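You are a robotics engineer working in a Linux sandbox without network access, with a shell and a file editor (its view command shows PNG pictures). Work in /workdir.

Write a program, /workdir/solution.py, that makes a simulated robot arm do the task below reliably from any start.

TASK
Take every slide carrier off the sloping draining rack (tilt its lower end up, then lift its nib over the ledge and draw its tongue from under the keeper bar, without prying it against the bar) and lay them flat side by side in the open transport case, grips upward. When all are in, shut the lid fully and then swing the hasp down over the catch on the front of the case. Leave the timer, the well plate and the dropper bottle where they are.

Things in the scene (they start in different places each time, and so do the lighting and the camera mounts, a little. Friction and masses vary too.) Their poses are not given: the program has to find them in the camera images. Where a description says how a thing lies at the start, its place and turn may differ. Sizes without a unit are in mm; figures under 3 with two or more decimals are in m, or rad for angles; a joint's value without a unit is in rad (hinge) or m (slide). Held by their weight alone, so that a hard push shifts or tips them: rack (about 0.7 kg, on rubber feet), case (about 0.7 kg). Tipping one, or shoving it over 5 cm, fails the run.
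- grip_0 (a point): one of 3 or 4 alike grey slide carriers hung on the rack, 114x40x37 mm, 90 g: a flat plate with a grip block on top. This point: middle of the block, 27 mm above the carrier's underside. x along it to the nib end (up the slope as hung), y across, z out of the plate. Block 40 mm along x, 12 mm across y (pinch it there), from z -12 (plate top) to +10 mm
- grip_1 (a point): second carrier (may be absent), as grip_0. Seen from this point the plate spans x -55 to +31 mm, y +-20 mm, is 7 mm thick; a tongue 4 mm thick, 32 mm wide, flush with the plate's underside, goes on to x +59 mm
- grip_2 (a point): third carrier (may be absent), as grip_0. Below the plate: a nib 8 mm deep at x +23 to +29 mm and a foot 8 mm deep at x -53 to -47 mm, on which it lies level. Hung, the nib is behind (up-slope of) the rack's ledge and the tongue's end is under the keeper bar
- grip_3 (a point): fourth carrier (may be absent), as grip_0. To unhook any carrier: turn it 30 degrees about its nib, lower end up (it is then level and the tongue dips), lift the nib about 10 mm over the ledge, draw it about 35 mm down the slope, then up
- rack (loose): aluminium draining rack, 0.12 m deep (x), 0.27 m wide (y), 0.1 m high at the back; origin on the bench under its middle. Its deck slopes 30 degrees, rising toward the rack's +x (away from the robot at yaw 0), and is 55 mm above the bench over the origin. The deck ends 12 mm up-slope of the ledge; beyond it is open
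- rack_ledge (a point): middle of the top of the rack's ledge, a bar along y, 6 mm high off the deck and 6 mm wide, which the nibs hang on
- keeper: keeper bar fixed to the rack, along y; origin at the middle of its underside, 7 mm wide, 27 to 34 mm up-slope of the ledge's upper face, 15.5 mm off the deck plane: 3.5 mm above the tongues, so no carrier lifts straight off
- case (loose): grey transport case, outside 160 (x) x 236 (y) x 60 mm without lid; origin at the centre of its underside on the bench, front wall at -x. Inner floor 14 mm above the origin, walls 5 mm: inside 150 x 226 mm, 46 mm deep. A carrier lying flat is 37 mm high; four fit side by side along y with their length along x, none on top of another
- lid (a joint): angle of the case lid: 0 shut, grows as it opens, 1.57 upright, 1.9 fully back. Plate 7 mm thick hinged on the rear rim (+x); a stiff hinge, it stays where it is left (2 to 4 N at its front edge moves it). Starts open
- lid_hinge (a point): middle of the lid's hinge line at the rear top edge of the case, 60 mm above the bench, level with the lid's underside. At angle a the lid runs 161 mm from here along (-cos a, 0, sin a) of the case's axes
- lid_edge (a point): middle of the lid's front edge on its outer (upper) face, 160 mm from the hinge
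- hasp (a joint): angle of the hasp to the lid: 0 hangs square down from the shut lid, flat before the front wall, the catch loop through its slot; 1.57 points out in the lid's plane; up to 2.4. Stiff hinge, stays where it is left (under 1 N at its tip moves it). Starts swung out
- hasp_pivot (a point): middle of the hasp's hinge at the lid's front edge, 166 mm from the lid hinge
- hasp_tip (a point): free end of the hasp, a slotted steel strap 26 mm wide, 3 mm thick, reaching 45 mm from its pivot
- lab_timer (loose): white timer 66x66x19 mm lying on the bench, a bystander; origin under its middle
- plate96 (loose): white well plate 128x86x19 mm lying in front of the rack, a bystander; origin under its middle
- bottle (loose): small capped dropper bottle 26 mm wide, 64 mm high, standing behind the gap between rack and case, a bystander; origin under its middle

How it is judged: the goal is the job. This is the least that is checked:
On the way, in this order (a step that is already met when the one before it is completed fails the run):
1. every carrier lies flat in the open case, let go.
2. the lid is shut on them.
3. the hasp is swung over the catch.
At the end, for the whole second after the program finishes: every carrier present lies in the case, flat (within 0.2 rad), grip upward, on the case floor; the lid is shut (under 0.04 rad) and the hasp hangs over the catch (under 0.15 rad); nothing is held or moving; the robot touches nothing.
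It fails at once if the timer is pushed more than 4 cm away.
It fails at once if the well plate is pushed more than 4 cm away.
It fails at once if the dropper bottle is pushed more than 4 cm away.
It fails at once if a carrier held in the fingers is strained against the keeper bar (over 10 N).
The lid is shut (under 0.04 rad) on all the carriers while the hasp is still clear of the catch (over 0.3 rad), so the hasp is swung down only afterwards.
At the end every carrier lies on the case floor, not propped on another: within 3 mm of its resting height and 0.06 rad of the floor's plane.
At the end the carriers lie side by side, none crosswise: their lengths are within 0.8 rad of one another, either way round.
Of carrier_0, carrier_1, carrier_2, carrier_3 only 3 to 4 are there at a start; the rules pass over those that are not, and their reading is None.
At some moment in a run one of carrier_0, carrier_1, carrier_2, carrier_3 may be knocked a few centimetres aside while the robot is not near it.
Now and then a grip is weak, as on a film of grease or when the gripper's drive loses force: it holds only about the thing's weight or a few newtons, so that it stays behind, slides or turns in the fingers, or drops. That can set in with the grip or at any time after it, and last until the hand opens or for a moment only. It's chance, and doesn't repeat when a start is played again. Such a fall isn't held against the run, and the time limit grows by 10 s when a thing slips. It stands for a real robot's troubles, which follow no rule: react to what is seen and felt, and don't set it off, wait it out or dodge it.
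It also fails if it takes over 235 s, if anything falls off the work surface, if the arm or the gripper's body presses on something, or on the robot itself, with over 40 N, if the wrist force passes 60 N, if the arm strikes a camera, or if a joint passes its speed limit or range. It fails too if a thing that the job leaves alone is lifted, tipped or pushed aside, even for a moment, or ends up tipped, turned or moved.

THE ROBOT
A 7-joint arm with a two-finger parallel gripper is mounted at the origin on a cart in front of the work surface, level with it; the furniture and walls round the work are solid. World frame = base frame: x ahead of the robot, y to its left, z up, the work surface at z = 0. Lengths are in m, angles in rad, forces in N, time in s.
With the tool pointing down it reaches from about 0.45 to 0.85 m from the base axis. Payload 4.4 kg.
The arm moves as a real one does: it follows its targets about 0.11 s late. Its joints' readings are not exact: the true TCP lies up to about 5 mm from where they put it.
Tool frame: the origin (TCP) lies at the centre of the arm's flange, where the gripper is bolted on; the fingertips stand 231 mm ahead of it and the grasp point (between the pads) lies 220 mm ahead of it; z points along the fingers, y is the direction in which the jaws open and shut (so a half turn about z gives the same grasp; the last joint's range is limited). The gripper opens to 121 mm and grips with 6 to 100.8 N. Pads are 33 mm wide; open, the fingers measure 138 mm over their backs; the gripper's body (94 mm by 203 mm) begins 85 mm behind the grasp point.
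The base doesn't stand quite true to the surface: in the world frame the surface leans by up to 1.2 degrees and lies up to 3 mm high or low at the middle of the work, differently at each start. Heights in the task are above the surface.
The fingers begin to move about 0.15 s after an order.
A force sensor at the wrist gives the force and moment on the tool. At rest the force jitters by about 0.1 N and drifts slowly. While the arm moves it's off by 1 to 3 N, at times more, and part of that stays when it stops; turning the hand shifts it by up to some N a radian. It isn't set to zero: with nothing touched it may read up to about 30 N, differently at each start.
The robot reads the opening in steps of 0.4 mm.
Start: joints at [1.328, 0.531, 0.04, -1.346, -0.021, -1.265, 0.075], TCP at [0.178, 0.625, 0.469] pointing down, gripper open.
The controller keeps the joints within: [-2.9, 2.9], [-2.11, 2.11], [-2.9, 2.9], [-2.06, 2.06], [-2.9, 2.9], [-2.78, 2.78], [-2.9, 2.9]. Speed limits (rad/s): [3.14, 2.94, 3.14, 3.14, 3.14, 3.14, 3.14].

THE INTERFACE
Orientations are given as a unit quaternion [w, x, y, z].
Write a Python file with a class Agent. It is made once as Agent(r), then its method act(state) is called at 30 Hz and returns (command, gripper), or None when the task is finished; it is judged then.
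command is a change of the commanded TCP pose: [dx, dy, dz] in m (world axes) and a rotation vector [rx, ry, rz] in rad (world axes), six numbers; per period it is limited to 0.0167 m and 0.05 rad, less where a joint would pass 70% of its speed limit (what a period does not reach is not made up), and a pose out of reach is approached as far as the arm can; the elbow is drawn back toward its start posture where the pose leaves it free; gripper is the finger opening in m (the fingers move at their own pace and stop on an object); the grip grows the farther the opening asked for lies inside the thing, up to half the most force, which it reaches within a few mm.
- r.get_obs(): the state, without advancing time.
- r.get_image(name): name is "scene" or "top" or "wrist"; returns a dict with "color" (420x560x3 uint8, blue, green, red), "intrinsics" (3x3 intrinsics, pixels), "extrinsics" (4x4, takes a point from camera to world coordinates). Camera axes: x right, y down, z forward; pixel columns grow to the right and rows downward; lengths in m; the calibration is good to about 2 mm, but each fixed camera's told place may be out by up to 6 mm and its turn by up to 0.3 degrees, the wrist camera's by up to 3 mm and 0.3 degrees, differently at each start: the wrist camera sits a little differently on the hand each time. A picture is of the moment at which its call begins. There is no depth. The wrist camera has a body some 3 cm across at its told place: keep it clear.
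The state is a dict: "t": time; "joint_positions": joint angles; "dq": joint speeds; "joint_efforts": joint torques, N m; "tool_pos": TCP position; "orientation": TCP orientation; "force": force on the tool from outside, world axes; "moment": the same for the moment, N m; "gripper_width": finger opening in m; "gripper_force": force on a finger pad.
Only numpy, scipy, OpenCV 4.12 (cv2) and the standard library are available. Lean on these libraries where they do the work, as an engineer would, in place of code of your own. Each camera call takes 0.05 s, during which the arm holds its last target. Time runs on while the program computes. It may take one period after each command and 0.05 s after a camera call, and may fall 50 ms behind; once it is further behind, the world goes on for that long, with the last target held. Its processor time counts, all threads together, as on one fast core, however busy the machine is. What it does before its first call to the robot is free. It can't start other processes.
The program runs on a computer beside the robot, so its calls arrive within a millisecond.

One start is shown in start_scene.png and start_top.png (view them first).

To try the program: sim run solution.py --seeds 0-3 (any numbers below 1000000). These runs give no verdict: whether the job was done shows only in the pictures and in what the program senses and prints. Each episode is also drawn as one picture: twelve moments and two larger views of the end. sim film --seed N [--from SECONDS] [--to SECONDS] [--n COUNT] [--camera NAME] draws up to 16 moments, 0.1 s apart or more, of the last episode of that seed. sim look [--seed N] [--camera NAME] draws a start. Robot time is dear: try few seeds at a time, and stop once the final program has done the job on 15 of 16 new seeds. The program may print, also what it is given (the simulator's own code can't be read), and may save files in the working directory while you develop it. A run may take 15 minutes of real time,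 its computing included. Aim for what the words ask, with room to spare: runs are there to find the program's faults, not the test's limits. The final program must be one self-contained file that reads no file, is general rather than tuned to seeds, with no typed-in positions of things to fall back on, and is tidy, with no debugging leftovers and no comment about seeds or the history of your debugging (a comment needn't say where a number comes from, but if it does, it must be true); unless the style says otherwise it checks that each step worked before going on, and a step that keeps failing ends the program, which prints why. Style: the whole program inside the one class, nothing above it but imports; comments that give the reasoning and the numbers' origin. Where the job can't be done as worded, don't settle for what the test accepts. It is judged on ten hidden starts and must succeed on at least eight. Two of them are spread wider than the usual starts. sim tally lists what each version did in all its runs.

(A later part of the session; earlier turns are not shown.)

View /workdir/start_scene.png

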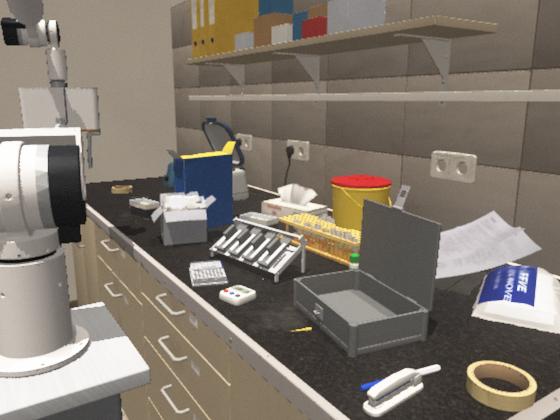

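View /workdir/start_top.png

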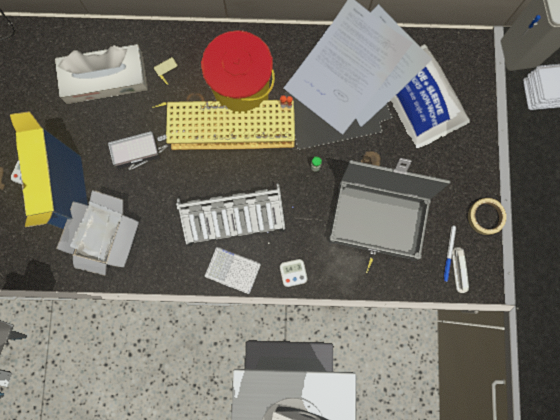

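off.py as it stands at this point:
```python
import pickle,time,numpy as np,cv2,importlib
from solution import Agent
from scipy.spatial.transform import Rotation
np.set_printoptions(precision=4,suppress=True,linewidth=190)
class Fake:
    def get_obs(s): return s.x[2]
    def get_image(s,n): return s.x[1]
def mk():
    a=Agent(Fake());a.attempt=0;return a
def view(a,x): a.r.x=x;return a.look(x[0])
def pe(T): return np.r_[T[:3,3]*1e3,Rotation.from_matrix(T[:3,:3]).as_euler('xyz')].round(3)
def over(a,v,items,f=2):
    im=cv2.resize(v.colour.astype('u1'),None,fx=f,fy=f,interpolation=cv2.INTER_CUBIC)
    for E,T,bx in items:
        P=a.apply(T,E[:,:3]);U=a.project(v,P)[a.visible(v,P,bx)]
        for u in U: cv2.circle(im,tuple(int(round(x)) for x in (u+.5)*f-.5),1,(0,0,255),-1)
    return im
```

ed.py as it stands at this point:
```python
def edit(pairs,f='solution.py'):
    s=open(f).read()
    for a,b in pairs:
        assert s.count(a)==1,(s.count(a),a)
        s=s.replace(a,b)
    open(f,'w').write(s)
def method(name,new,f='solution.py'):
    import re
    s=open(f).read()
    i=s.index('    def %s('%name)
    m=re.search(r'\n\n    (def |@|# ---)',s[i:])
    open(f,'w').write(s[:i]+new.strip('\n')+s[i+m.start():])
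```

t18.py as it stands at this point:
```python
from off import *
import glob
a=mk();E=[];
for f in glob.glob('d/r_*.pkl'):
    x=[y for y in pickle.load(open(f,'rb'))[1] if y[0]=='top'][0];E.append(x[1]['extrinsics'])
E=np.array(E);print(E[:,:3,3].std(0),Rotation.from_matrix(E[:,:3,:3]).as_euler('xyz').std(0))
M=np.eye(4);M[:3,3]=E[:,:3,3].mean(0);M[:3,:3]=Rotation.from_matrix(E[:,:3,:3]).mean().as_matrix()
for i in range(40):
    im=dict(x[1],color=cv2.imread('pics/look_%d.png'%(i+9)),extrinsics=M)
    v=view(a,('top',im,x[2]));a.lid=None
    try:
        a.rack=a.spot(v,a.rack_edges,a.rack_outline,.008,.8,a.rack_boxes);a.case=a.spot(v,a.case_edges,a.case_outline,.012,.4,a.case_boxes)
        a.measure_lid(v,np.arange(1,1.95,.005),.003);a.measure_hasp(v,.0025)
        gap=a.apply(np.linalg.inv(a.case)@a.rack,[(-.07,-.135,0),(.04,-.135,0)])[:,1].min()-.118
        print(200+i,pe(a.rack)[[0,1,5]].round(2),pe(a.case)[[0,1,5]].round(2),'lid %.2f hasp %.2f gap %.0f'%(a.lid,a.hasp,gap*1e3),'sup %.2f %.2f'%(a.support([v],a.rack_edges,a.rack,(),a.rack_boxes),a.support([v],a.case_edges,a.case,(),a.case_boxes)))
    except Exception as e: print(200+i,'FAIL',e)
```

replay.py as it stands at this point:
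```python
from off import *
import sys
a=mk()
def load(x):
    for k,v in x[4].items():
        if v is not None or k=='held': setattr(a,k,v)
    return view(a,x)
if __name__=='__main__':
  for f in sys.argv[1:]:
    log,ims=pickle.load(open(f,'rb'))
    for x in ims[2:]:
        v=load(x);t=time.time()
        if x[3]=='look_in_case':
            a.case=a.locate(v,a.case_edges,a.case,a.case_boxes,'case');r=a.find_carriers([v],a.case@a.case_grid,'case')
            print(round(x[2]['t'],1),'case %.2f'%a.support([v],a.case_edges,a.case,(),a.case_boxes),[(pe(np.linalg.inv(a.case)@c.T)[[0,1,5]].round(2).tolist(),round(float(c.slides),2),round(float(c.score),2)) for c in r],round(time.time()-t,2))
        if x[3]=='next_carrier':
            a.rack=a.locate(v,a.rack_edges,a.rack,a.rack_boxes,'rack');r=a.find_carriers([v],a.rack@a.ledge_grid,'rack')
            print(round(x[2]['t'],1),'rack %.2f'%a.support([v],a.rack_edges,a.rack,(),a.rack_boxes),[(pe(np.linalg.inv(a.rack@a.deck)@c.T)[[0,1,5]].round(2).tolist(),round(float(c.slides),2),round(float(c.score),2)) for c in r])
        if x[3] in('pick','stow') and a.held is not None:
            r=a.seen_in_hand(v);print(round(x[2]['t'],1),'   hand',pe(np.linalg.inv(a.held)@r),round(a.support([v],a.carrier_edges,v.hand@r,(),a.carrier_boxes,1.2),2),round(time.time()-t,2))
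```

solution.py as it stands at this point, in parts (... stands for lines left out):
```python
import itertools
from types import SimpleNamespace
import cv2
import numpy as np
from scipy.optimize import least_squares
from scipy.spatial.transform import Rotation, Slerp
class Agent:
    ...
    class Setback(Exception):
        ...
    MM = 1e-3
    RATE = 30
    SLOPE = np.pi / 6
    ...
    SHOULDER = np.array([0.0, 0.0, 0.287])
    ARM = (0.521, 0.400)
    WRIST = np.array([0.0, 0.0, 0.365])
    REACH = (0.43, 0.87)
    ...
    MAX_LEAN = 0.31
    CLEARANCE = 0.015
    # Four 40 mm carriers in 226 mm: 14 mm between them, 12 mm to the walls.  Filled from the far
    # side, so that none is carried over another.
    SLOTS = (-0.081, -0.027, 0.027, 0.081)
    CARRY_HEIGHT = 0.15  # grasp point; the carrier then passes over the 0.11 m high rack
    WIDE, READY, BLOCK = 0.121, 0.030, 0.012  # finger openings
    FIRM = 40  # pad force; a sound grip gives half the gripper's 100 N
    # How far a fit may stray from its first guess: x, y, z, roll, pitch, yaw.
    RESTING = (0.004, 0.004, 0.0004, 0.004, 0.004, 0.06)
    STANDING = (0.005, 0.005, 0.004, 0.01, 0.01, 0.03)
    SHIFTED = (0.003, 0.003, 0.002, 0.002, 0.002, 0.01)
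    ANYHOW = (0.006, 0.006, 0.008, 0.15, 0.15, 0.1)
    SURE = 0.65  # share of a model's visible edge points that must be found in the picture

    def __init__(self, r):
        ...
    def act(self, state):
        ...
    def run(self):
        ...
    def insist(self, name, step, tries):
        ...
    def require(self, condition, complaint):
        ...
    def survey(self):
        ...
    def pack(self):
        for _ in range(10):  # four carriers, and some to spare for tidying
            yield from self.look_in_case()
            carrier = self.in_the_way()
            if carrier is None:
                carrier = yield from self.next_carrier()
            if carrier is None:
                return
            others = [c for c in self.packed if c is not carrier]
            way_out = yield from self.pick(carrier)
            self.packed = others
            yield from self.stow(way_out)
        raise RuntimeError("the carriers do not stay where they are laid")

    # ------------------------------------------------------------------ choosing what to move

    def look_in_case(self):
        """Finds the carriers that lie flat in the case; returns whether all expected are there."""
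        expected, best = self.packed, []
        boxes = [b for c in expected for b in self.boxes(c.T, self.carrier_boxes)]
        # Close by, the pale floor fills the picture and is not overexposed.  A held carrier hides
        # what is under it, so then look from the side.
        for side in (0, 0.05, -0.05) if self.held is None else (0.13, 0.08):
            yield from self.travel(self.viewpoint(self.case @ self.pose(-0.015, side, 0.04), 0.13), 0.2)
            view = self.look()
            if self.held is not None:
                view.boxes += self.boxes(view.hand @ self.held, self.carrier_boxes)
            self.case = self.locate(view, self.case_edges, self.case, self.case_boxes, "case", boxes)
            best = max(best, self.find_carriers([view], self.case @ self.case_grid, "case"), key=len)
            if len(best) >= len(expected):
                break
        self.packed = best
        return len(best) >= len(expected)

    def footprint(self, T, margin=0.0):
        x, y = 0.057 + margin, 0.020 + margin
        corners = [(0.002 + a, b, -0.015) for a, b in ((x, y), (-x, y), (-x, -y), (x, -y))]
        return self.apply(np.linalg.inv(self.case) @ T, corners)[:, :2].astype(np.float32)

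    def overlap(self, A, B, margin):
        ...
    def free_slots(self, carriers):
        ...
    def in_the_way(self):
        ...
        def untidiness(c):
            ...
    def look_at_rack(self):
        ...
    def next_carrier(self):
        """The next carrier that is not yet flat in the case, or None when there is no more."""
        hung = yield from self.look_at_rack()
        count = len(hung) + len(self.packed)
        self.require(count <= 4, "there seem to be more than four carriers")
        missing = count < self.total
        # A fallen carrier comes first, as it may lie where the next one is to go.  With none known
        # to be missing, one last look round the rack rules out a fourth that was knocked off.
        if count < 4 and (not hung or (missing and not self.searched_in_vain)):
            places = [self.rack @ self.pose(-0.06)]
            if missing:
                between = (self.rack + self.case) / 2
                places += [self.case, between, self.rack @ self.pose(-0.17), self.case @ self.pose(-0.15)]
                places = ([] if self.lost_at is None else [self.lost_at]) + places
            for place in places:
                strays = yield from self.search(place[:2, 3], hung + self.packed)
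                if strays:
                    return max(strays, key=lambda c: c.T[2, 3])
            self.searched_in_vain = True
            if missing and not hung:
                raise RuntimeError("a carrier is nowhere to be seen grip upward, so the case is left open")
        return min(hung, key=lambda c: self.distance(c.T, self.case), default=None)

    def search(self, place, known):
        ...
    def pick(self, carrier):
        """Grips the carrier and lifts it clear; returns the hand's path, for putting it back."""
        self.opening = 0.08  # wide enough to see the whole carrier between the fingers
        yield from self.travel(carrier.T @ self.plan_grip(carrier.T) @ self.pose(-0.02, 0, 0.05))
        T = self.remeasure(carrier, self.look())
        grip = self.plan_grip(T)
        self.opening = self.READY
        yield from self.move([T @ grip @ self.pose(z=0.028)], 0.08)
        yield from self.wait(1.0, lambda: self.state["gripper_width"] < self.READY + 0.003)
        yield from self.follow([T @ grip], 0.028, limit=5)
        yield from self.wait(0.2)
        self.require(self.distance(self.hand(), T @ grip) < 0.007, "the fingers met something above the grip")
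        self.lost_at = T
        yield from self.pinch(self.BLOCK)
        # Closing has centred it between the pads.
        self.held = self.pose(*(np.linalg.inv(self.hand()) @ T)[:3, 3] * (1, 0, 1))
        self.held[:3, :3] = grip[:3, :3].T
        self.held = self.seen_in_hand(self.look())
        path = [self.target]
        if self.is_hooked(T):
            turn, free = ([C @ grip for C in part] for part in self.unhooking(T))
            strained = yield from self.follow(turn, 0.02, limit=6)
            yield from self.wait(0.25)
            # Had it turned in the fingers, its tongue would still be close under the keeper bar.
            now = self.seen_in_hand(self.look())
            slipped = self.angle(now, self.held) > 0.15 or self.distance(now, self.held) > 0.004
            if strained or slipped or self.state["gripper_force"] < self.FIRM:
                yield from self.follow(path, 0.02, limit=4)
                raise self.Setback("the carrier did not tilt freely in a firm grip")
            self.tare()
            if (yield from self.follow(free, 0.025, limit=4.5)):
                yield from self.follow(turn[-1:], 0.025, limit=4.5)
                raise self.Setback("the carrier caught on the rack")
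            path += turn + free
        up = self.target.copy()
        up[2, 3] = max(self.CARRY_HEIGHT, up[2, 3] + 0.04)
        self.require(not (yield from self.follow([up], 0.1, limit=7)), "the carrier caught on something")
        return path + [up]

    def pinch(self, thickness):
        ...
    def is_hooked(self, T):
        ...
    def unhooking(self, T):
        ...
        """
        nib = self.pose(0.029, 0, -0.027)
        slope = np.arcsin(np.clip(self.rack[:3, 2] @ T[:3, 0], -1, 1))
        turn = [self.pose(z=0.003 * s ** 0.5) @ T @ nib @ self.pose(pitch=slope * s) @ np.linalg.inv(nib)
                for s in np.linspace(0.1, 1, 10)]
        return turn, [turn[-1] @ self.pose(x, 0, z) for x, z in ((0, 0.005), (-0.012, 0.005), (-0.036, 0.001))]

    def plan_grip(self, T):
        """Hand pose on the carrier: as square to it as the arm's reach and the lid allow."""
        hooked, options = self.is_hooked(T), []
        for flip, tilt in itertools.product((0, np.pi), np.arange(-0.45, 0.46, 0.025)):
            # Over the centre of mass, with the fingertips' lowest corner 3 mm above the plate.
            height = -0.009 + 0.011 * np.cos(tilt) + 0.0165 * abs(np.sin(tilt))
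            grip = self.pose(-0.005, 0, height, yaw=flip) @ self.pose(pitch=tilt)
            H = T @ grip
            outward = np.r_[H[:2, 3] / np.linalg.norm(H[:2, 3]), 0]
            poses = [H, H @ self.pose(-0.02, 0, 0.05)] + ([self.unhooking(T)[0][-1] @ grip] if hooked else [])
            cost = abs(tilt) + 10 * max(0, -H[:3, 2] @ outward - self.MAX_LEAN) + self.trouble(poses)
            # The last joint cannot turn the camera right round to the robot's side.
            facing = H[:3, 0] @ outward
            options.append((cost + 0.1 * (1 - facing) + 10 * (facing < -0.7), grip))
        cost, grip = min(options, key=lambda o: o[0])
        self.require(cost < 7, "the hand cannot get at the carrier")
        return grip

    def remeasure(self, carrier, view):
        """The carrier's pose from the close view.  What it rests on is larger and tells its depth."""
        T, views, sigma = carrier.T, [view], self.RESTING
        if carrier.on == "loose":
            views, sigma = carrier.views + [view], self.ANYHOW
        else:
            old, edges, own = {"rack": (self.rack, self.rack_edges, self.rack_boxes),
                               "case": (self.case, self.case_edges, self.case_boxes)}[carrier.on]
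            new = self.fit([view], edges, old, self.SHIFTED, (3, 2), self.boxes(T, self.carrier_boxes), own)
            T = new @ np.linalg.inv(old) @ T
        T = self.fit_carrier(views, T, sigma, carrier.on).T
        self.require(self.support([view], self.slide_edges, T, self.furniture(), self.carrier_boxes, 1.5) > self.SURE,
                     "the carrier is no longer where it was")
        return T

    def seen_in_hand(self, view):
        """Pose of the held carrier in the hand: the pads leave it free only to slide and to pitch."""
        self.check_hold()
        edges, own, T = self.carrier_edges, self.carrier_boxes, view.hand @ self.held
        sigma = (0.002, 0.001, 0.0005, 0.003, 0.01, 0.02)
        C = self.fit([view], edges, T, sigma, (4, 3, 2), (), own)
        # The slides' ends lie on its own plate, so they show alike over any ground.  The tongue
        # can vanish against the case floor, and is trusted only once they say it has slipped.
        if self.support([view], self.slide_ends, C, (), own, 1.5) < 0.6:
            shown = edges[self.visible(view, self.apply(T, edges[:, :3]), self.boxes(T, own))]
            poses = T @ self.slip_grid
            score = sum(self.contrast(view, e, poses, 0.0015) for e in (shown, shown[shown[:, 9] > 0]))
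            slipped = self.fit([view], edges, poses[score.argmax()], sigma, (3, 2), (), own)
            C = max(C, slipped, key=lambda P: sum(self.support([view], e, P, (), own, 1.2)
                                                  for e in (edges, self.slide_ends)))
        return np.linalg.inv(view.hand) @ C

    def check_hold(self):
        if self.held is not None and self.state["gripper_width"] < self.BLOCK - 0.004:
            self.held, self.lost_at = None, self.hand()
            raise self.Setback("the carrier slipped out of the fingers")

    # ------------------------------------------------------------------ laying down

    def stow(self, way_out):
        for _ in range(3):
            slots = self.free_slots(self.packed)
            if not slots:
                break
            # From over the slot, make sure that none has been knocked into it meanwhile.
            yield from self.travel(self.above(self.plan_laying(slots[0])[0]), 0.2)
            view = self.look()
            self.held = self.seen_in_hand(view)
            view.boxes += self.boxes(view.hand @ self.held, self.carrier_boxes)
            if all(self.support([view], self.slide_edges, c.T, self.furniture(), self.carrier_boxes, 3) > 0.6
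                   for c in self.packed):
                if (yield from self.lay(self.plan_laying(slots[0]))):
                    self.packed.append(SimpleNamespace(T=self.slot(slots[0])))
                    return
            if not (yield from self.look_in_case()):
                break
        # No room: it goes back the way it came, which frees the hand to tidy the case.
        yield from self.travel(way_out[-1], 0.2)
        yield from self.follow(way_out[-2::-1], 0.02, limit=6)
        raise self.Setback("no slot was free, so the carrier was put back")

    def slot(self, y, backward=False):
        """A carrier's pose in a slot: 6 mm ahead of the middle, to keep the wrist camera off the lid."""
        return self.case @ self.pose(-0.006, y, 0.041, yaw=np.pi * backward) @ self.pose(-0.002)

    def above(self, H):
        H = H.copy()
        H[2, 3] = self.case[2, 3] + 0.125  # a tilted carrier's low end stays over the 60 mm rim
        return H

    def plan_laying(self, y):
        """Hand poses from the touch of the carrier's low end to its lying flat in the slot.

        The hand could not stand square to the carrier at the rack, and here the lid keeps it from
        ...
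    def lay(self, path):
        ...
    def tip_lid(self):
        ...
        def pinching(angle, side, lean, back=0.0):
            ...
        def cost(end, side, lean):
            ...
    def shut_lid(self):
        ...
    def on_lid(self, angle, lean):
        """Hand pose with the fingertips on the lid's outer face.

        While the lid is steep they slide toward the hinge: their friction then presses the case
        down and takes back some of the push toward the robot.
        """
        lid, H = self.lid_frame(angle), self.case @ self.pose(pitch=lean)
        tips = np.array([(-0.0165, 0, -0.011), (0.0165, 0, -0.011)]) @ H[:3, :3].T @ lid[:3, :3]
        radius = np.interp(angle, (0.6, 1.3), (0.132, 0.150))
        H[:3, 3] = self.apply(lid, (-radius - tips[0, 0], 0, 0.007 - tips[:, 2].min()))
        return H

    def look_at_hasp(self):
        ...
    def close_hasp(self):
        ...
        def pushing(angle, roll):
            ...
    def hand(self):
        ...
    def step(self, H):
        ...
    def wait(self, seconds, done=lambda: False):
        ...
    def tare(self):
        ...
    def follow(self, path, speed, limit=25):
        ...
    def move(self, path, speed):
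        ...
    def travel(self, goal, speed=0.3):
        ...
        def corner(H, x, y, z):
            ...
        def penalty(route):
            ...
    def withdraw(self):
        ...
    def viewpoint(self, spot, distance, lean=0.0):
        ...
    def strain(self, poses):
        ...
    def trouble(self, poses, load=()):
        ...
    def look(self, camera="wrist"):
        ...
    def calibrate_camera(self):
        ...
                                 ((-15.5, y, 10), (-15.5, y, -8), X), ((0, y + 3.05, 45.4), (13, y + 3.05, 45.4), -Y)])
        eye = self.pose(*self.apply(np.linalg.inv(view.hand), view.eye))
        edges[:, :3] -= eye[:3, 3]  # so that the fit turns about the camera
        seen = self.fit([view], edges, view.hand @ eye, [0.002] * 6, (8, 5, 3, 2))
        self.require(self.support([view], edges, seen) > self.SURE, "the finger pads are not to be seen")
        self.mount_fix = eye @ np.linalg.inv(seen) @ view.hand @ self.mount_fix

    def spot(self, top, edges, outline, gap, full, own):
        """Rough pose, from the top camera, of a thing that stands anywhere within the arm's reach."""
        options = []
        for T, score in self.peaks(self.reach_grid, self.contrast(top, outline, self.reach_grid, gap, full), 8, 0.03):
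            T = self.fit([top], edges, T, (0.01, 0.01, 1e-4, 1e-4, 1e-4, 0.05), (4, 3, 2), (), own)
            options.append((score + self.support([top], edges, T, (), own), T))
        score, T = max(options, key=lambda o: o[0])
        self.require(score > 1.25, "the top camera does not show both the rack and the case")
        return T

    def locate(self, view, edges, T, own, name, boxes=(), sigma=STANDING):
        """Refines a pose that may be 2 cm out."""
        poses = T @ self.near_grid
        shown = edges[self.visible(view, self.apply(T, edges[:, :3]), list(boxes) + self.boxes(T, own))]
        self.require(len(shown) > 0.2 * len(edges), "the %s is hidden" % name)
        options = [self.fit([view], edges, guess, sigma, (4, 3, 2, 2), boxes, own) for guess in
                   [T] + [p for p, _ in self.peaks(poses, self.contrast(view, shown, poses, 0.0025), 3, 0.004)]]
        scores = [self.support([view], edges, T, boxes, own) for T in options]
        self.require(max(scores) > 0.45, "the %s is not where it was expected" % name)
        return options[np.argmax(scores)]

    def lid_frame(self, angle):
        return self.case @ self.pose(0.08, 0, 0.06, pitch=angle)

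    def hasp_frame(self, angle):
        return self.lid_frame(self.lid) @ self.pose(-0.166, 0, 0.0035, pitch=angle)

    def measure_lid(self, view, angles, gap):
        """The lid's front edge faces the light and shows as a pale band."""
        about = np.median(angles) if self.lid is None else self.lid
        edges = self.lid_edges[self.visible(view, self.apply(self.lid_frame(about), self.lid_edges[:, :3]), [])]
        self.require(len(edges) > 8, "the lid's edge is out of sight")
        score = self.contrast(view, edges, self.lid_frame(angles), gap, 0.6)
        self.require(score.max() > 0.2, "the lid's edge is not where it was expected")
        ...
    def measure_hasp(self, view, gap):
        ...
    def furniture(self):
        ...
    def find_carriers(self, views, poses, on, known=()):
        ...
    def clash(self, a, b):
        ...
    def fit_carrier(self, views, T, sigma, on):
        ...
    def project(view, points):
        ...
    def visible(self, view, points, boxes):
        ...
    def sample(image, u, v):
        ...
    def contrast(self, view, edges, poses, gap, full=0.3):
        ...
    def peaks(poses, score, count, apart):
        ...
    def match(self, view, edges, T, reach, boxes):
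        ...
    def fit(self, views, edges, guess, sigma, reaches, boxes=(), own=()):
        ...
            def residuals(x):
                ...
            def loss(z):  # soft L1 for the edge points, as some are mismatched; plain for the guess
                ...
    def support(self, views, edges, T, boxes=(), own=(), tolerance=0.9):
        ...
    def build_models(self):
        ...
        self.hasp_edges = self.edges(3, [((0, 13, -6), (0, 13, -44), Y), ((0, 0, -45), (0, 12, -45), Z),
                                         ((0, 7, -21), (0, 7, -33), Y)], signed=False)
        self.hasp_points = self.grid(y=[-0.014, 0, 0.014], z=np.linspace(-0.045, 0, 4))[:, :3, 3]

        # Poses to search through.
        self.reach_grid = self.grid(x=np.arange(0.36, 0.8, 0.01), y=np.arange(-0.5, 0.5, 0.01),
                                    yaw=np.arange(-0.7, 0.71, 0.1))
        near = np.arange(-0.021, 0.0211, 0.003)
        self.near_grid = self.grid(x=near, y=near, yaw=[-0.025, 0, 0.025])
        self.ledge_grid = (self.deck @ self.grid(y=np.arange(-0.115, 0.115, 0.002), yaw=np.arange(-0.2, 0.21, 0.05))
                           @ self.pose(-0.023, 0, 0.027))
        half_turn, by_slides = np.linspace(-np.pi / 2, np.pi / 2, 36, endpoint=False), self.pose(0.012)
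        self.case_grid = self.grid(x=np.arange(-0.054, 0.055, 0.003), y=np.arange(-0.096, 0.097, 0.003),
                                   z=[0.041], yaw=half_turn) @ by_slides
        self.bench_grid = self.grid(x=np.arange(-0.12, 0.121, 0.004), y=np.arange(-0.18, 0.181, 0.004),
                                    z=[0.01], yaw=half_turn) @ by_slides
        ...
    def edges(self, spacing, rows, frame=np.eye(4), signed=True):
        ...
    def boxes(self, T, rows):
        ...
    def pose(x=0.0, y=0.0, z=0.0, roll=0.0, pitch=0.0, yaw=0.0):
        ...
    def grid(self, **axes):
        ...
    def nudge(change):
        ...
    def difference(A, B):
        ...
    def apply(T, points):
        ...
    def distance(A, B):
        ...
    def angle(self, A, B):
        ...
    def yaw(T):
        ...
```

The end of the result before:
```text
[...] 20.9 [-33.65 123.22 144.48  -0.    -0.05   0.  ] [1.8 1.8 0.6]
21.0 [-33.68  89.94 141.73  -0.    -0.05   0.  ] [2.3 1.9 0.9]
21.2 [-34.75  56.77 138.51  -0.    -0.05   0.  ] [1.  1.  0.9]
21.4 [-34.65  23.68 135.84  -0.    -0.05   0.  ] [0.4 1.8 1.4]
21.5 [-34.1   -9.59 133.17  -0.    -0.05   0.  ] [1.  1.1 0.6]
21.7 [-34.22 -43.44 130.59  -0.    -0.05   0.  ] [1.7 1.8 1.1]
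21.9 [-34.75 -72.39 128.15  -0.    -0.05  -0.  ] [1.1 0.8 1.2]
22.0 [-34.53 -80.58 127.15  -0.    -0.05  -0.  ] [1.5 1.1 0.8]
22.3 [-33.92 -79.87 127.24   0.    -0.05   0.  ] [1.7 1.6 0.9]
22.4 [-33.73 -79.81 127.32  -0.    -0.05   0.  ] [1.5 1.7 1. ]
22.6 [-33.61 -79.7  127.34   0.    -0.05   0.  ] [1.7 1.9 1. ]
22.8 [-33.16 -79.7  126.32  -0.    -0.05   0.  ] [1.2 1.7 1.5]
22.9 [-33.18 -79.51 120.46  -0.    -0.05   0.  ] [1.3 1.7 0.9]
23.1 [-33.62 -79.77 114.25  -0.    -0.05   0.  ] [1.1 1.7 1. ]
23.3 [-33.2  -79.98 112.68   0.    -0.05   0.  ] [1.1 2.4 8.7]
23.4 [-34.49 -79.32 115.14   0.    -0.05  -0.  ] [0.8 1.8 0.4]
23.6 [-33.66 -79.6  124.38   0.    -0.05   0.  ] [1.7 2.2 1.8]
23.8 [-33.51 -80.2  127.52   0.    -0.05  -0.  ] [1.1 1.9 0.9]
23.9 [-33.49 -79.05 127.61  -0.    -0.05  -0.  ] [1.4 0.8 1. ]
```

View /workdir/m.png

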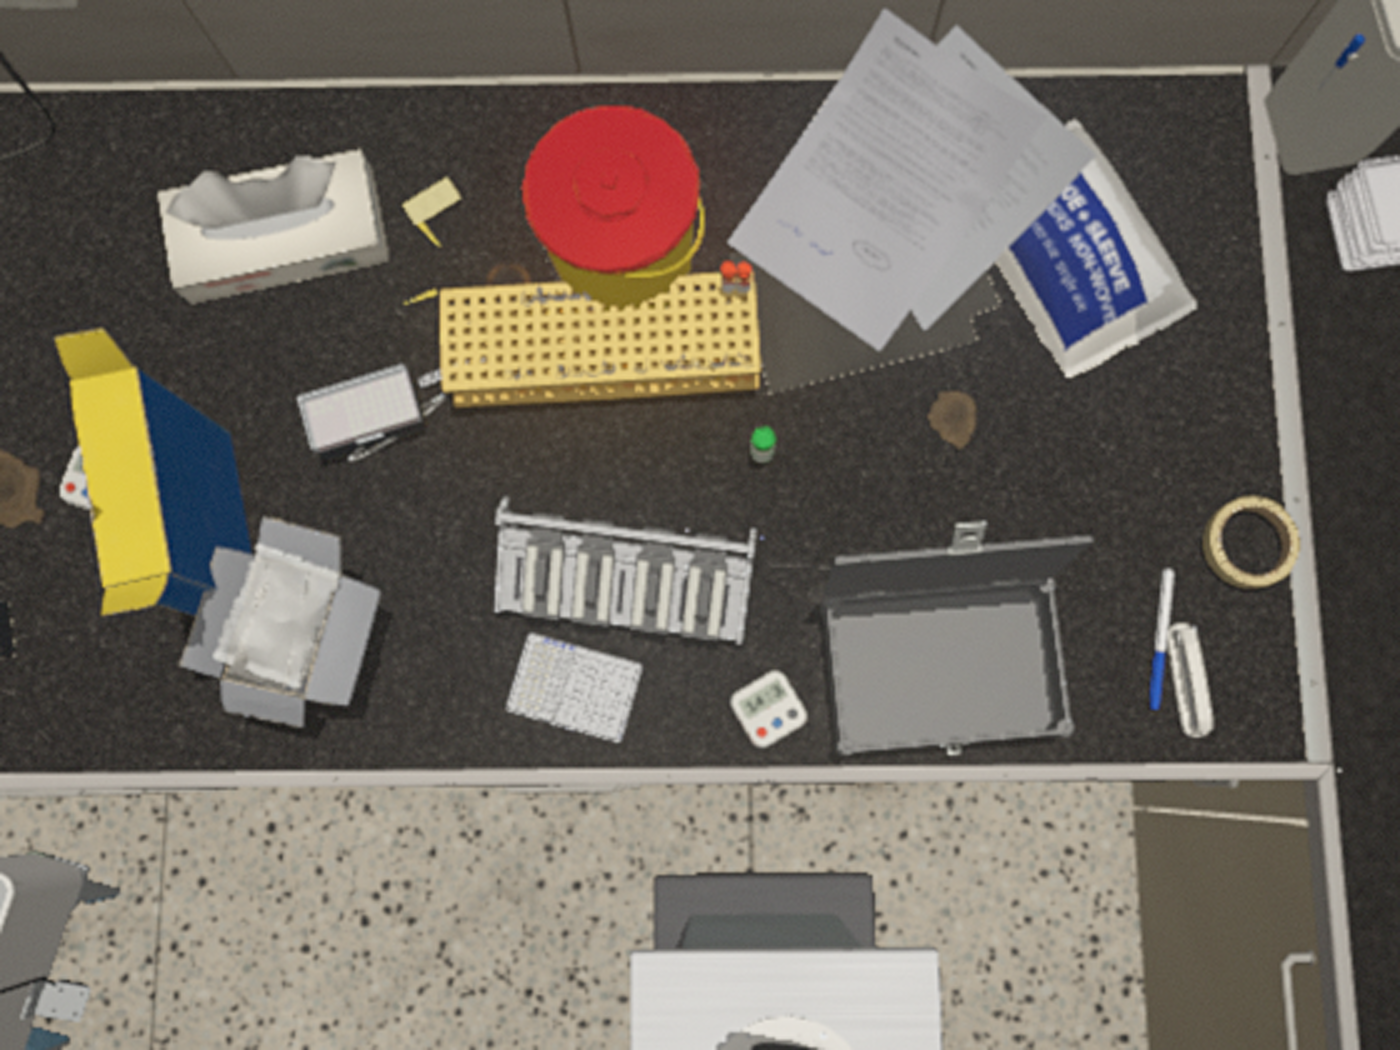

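```bash
cd /workdir && cat > t20.py <<'E'
from off import *
a=mk()
log,ims=pickle.load(open('d/r_349277.pkl','rb'));v=view(a,ims[1]);items=[]
for edges,outline,gap,full,own in((a.rack_edges,a.rack_outline,.008,.8,a.rack_boxes),(a.case_edges,a.case_outline,.012,.4,a.case_boxes)):
    for T,score in a.peaks(a.reach_grid,a.contrast(v,outline,a.reach_grid,gap,full),8,.03):
        F=a.fit([v],edges,T,(0.01,0.01,1e-4,1e-4,1e-4,0.05),(4,3,2),(),own)
        print(pe(T)[[0,1,5]],pe(F)[[0,1,5]],'%.2f %.2f'%(score,a.support([v],edges,F,(),own)))
        if len(items)<2 and (len(items)==0 or edges is a.case_edges): items.append((edges,F,a.boxes(F,own)))
    print()
A=over(a,v,items,4)[700:1300,700:1820]
log,ims=pickle.load(open('d/r_363519.pkl','rb'))
B=[x for x in ims if x[3] in('tip_lid','look_at_hasp')][:3]
top=cv2.resize(ims[1][1]['color'][180:320,310:497],(560,420),interpolation=cv2.INTER_CUBIC)
cv2.imwrite('m.png',np.vstack([A,np.hstack([top,B[0][1]['color']]),np.hstack([B[1][1]['color'],B[2][1]['color']])]))
E
python3 t20.py
```

View /workdir/m.png

```text
[560.  160.   -0.1] [555.758 155.75   -0.141] 0.79 0.85
[550.  100.   -0.1] [547.642  98.986  -0.142] 0.53 0.63
[460.  270.   -0.3] [464.687 268.068  -0.301] 0.51 0.32
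[570.  260.   -0.1] [570.714 260.837  -0.142] 0.47 0.56
[800. 220.  -0.] [800.712 224.133   0.045] 0.44 0.59
[570.  200.   -0.2] [563.626 205.368  -0.153] 0.44 0.58
[570.  230.   -0.1] [565.247 223.634  -0.138] 0.44 0.61
[550.  130.   -0.1] [552.201 130.944  -0.145] 0.43 0.70

[ 430. -170.   -0.] [ 430.713 -176.025    0.004] 0.91 0.33
[800. 240.  -0.] [801.334 233.967   0.031] 0.73 0.41
[800.  140.    0.1] [806.042 135.553   0.095] 0.67 0.34
[790.  290.    0.1] [794.642 283.271   0.091] 0.63 0.34
[800.  320.    0.1] [797.641 316.626   0.086] 0.60 0.21
[ 400. -440.   -0.] [ 395.017 -443.339    0.008] 0.55 0.19
[800. 180.  -0.] [803.644 182.949   0.037] 0.53 0.43
[780.  410.    0.3] [778.005 411.692   0.272] 0.52 0.31
```

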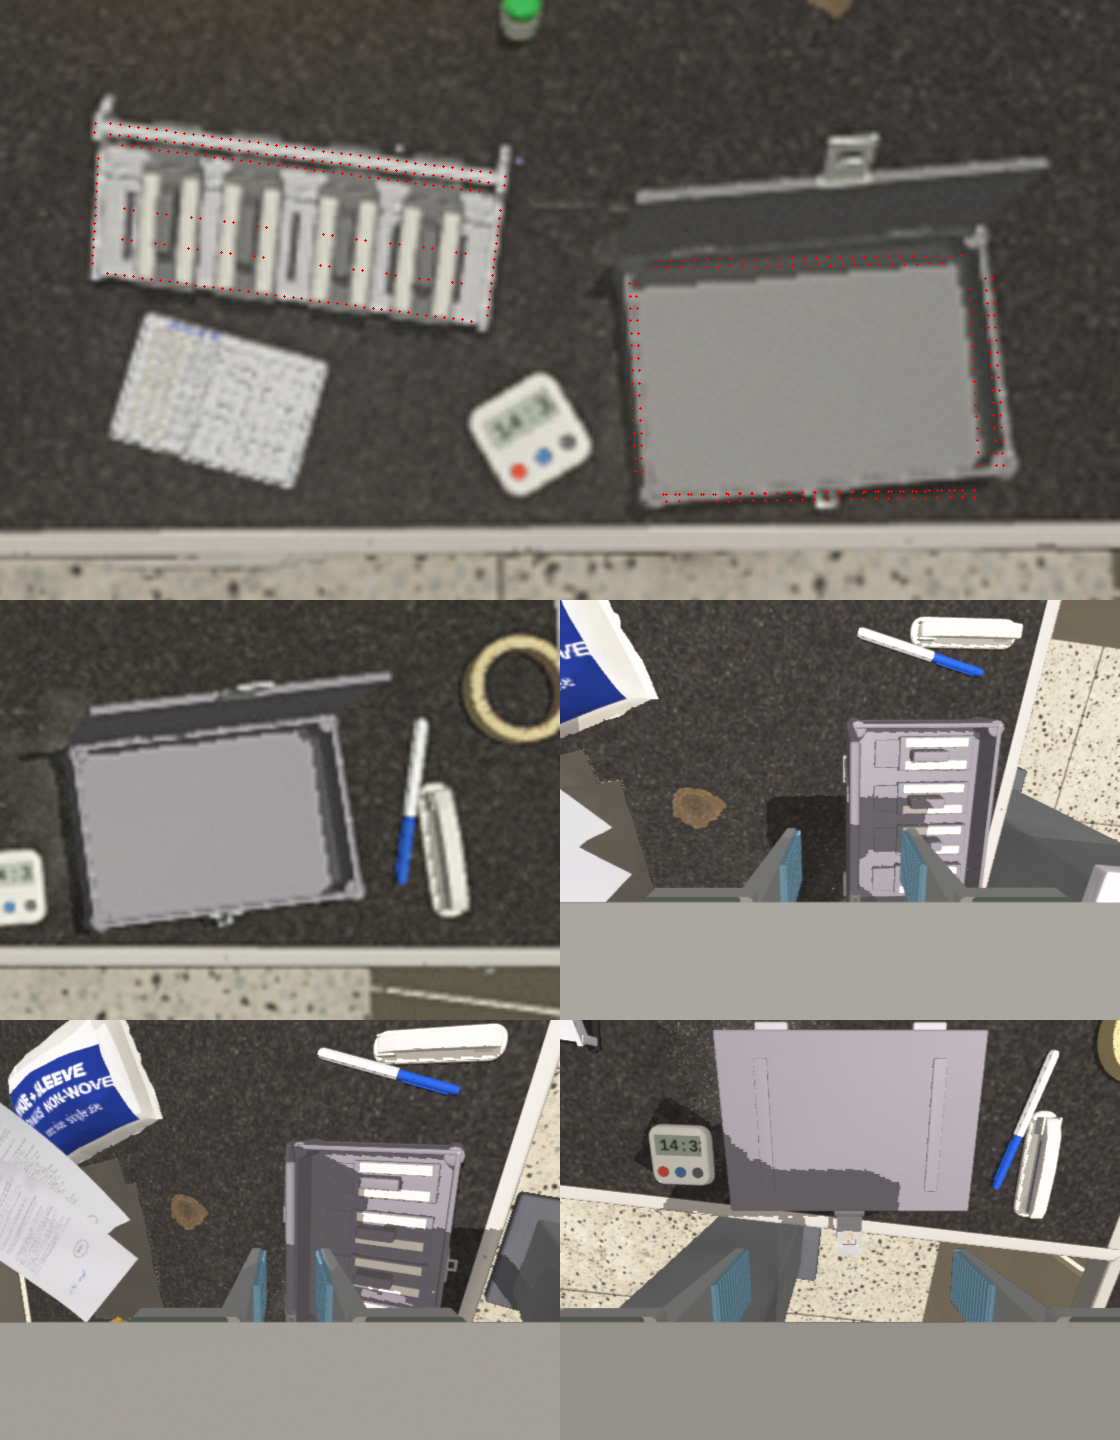

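```bash
cd /workdir && cp solution.py d/sol_before_tight.py && python3 - <<'E'
from ed import *
method('spot','''
    def spot(self, top, edges, outline, gap, full, own):
        """Rough pose, from the top camera, of a thing that stands anywhere within the arm's reach."""
        options = []
        for T, score in self.peaks(self.reach_grid, self.contrast(top, outline, self.reach_grid, gap, full), 5, 0.03):
            support, T = self.refine(top, edges, T, self.near_grid, 0.0025, self.ON_BENCH, (), own)
            options.append((score + support, T))
        score, T = max(options, key=lambda o: o[0])
        self.require(score > 1.15, "the top camera does not show both the rack and the case")
        return T
''')
method('locate','''
    def locate(self, view, edges, T, own, name, boxes=(), sigma=STANDING):
        """Refines a pose that may be 2 cm out; if it fits badly, the thing may have been pushed."""
        best = self.refine(view, edges, T, self.near_grid, 0.0025, sigma, boxes, own)
        if best[0] < 0.7:
            best = max(best, self.refine(view, edges, T, self.far_grid, 0.004, sigma, boxes, own), key=lambda o: o[0])
        self.require(best[0] > 0.45, "the %s is not where it was expected" % name)
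        return best[1]

    def refine(self, view, edges, T, grid, gap, sigma, boxes, own):
        """Support and pose of the best fit, starting from T and from the best of a grid round it."""
        poses = T @ grid
        shown = edges[self.visible(view, self.apply(T, edges[:, :3]), list(boxes) + self.boxes(T, own))]
        if len(shown) < 0.2 * len(edges):
            return 0.0, T
        guesses = [T] + [P for P, _ in self.peaks(poses, self.contrast(view, shown, poses, gap), 3, 0.004)]
        fits = [self.fit([view], edges, guess, sigma, (4, 3, 2, 2), boxes, own) for guess in guesses]
        return max(((self.support([view], edges, P, boxes, own), P) for P in fits), key=lambda o: o[0])
''')
edit([
("""    RESTING = (0.004""","""    ON_BENCH = (0.01, 0.01, 1e-4, 1e-4, 1e-4, 0.05)
    RESTING = (0.004"""),
("""        near = np.arange(-0.021, 0.0211, 0.003)
        self.near_grid = self.grid(x=near, y=near, yaw=[-0.025, 0, 0.025])
""","""        near, far = np.linspace(-0.021, 0.021, 15), np.linspace(-0.048, 0.048, 25)
        self.near_grid = self.grid(x=near, y=near, yaw=np.linspace(-0.075, 0.075, 7))
        self.far_grid = self.grid(x=far, y=far, yaw=np.linspace(-0.48, 0.48, 25))
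"""),
("""        return min(hung, key=lambda c: self.distance(c.T, self.case), default=None)
""","""        # The nearest goes first, so that none is carried over another.  One that has to slide away
        # from the lid needs the ledge beside it empty, and waits.
        hung.sort(key=lambda c: self.distance(c.T, self.case))
        return next((c for c in hung if c is hung[-1] or not self.plan_slide(c.T)), None)
"""),
("""        self.opening = 0.08  # wide enough to see the whole carrier between the fingers
        yield from self.travel(carrier.T @ self.plan_grip(carrier.T) @ self.pose(-0.02, 0, 0.05))
        T = self.remeasure(carrier, self.look())
        grip = self.plan_grip(T)
        self.opening = self.READY
        yield from self.move([T @ grip @ self.pose(z=0.028)], 0.08)
        yield from self.wait(1.0, lambda: self.state["gripper_width"] < self.READY + 0.003)
""","""        slide = self.plan_slide(carrier.T)
        T = carrier.T @ self.pose(y=slide)
        cost, grip = self.plan_grip(T)
        self.require(cost < 6, "the hand cannot get at the carrier")
        self.opening = min(0.08 + 2 * abs(slide), self.WIDE)  # to see the whole carrier between the fingers
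        yield from self.travel(T @ grip @ self.pose(-0.02, 0, 0.05))
        T = self.remeasure(carrier, self.look()) @ self.pose(y=slide)
        _, grip = self.plan_grip(T)
        self.opening = self.READY + 2 * abs(slide)
        yield from self.move([T @ grip @ self.pose(z=0.028)], 0.08)
        yield from self.wait(1.0, lambda: self.state["gripper_width"] < self.opening + 0.003)
"""),
("""        self.lost_at = T
        yield from self.pinch(self.BLOCK)
""","""        self.lost_at = T
        while slide and self.opening > self.BLOCK:  # closing slowly, one finger brings it along the ledge
            self.opening -= 0.001
            yield np.zeros(6)
        yield from self.pinch(self.BLOCK)
"""),
("""        edges, own, T = self.carrier_edges""","""        edges, own, T = self.carrier_edges"""),
("(0.6, 1.3), (0.132, 0.150)","(0.6, 1.4), (0.132, 0.150)"),
])
method('plan_grip','''
    def plan_grip(self, T):
        """Cost and hand pose on the carrier: as square to it as the arm's reach and the lid allow."""
        stages, options = [T], []
        if self.is_hooked(T):
            turn, free = self.unhooking(T)
            stages += [turn[4], turn[-1], free[-1], self.pose(z=0.04) @ free[-1]]
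        for flip, tilt in itertools.product((0, np.pi), np.arange(-0.45, 0.46, 0.025)):
            # Over the centre of mass, with the fingertips' lowest corner 3 mm above the plate.
            height = -0.009 + 0.011 * np.cos(tilt) + 0.0165 * abs(np.sin(tilt))
            grip = self.pose(-0.005, 0, height, yaw=flip) @ self.pose(pitch=tilt)
            H = T @ grip
            outward = np.r_[H[:2, 3] / np.linalg.norm(H[:2, 3]), 0]
            poses = [H @ self.pose(-0.02, 0, 0.05)] + [C @ grip for C in stages]
            cost = abs(tilt) + 10 * max(0, -H[:3, 2] @ outward - self.MAX_LEAN) + self.trouble(poses)
            # The last joint cannot turn the camera right round to the robot's side.
            facing = H[:3, 0] @ outward
            options.append((cost + 0.1 * (1 - facing) + 10 * (facing < -0.7), grip))
        return min(options, key=lambda o: o[0])

    def plan_slide(self, T):
        """How far along the ledge a hung carrier has to go before it is unhooked; mostly not at all.

        The gripper's body reaches 102 mm to each side.  With the case close beside the rack it
        would catch the lid's edge, and 1 N there spins the case.  The open fingers can span 45 mm
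        of offset.
        """
        if not self.is_hooked(T):
            return 0.0
        away = np.sign(T[:3, 1] @ (T[:3, 3] - self.case[:3, 3]))
        slide, least = 0.0, self.plan_grip(T)[0]
        for y in np.linspace(0.015, 0.045, 5) * away:
            price = 0.15 + 2 * abs(y)  # in the grip's cost, where 1 is a radian of tilt
            if price > least:
                break
            cost = price + self.plan_grip(T @ self.pose(y=y))[0]
            if cost < least:
                slide, least = y, cost
        return slide
''')
method('stow','''
    def stow(self, way_out):
        """Lays the held carrier in the case.  Failing that it goes back the way it came, which
        frees the hand to put things right."""
        try:
            yield from self.lay_in_free_slot()
        except self.Setback:
            if self.held is not None:
                yield from self.travel(way_out[-1], 0.2)
                yield from self.follow(way_out[-2::-1], 0.02, limit=6)
            raise

    def lay_in_free_slot(self):
        for _ in range(3):
            slots = self.free_slots(self.packed)
            self.require(slots, "no slot is free")
            # From over the slot, make sure that nothing has moved since the case was last seen.
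            yield from self.travel(self.above(self.plan_laying(slots[0])[0]), 0.2)
            view = self.look()
            self.held = self.seen_in_hand(view)
            view.boxes += self.boxes(view.hand @ self.held, self.carrier_boxes)
            shares = [self.support([view], self.slide_edges, c.T, self.furniture(), self.carrier_boxes, 3)
                      for c in self.packed]
            shares.append(self.support([view], self.case_edges, self.case, self.packed_boxes(), self.case_boxes, 3))
            if min(shares) > 0.6 and (yield from self.lay(self.plan_laying(slots[0]))):
                self.packed.append(SimpleNamespace(T=self.slot(slots[0])))
                return
            self.require((yield from self.look_in_case()), "a carrier in the case is not to be seen")
        raise self.Setback("the way into the slot stays blocked")
''')
edit([
("""        expected, best = self.packed, []
        boxes = [b for c in expected for b in self.boxes(c.T, self.carrier_boxes)]
""","""        expected, best = self.packed, []
"""),
("""self.case_boxes, "case", boxes)""","""self.case_boxes, "case", self.packed_boxes())"""),
("""    def footprint(self""","""    def packed_boxes(self):
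        return [box for c in self.packed for box in self.boxes(c.T, self.carrier_boxes)]

    def footprint(self"""),
])
E
awk 'length>120{print FNR": "length}' solution.py
python3 t18.py | awk '{print $1,$(NF-1),$NF}' | tr '\n' ';'
cat > t21.py <<'E'
from replay import *
import glob
for f in sorted(glob.glob('d/r_*.pkl')):
    log,ims=pickle.load(open(f,'rb'));o=[];l=[]
    x=[y for y in ims if y[0]=='top'][0];v=view(a,x);t=time.process_time()
    R=a.spot(v,a.rack_edges,a.rack_outline,.008,.8,a.rack_boxes);C=a.spot(v,a.case_edges,a.case_outline,.012,.4,a.case_boxes);t=time.process_time()-t
    for x in ims:
        if x[3]=='stow':
            v=load(x);v.boxes+=a.boxes(v.hand@a.held,a.carrier_boxes);o.append('%.2f'%a.support([v],a.case_edges,a.case,(),a.case_boxes,3))
        if x[3]=='look_in_case':
            v=load(x)
            if a.held is not None: v.boxes+=a.boxes(v.hand@a.held,a.carrier_boxes)
            try: T=a.locate(v,a.case_edges,a.case,a.case_boxes,'case');l.append('%.2f'%a.support([v],a.case_edges,T,(),a.case_boxes)+('(%.2f)'%a.angle(T,a.case) if a.angle(T,a.case)>.05 else ''))
            except Exception as e: l.append('X')
    print(f,'top %.2f %.2f %.1fs'%(a.support([view(a,[y for y in ims if y[0]=='top'][0])],a.rack_edges,R,(),a.rack_boxes),a.support([view(a,[y for y in ims if y[0]=='top'][0])],a.case_edges,C,(),a.case_boxes),t),'| slot',*o,'| look',*l)
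E
python3 t21.py
```

```text
[0.0174 0.0143 0.0164];200 0.89 0.77;201 0.83 0.57;202 0.81 0.72;203 0.82 0.98;204 0.76 0.92;205 0.82 0.79;206 0.88 0.67;207 0.79 0.97;208 0.76 0.81;209 0.75 0.61;210 0.78 0.78;211 0.90 0.73;212 0.86 0.83;213 0.90 0.77;214 0.78 0.86;215 0.82 0.75;216 0.90 0.81;217 0.89 0.76;218 0.86 0.95;219 0.90 0.77;220 0.88 0.71;221 0.80 0.84;222 0.84 0.77;223 0.88 0.77;224 0.87 0.61;225 0.84 0.83;226 0.84 0.90;227 0.83 0.78;228 0.91 0.77;229 0.86 0.90;230 0.83 0.90;231 0.78 0.81;232 0.88 0.79;233 0.74 0.84;234 0.71 0.80;235 0.81 0.98;236 0.85 0.81;237 0.71 0.76;238 0.65 0.86;239 0.88 0.74;d/r_317367.pkl top 0.85 0.98 1.9s | slot 0.41 0.99 1.00 | look 0.94 0.94(0.09) 0.89 0.88
d/r_325838.pkl top 0.74 0.86 1.9s | slot 0.27 | look 0.98 0.90(0.38) 0.96(0.38) 0.97(0.38) 0.97(0.38) 0.97(0.38) 0.97(0.38) 0.96(0.38) 0.97(0.38)
d/r_327326.pkl top 0.80 0.76 1.8s | slot 0.99 1.00 1.00 0.97 | look 0.91 0.91 0.95 0.94 0.95
d/r_332495.pkl top 0.86 0.77 1.9s | slot 1.00 1.00 1.00 | look 0.96 0.94 0.96 0.97
d/r_336341.pkl top 0.79 0.86 1.9s | slot 1.00 1.00 1.00 1.00 | look 0.92 0.95 0.96 0.95 0.94
d/r_340505.pkl top 0.84 0.90 1.9s | slot 1.00 | look 0.98 0.99
d/r_341150.pkl top 0.86 0.82 1.9s | slot 1.00 1.00 1.00 | look 0.96 0.98 0.99 0.99 0.96
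d/r_342938.pkl top 0.88 0.80 1.9s | slot 1.00 1.00 1.00 | look 0.95 0.96 0.97 0.96
d/r_349277.pkl top 0.85 0.64 1.9s | slot | look
d/r_349593.pkl top 0.76 0.70 1.9s | slot 1.00 1.00 1.00 1.00 | look 0.99 0.99 0.99 0.98 0.99
d/r_356064.pkl top 0.88 0.86 1.9s | slot 0.98 0.93 0.94 0.95 | look 0.96 0.95 0.91 0.93 0.92
d/r_361054.pkl top 0.83 0.80 1.9s | slot 1.00 1.00 1.00 1.00 1.00 1.00 | look 0.99 0.99 0.99 0.99 0.99 0.94 1.00 0.98 0.97 0.96 0.97 0.99 0.99
d/r_363519.pkl top 0.83 0.73 2.0s | slot 0.97 1.00 0.89 1.00 1.00 1.00 | look 0.97 0.97 0.91 0.98 0.98 0.97 0.98
d/r_374733.pkl top 0.82 0.87 1.9s | slot 1.00 1.00 1.00 0.99 1.00 0.98 | look 0.99 0.99 0.99 0.94 0.99 0.99 0.99
d/r_379639.pkl top 0.82 0.80 1.9s | slot 1.00 1.00 1.00 | look 0.99 0.95 0.96 0.99 0.99 0.99 0.99
```

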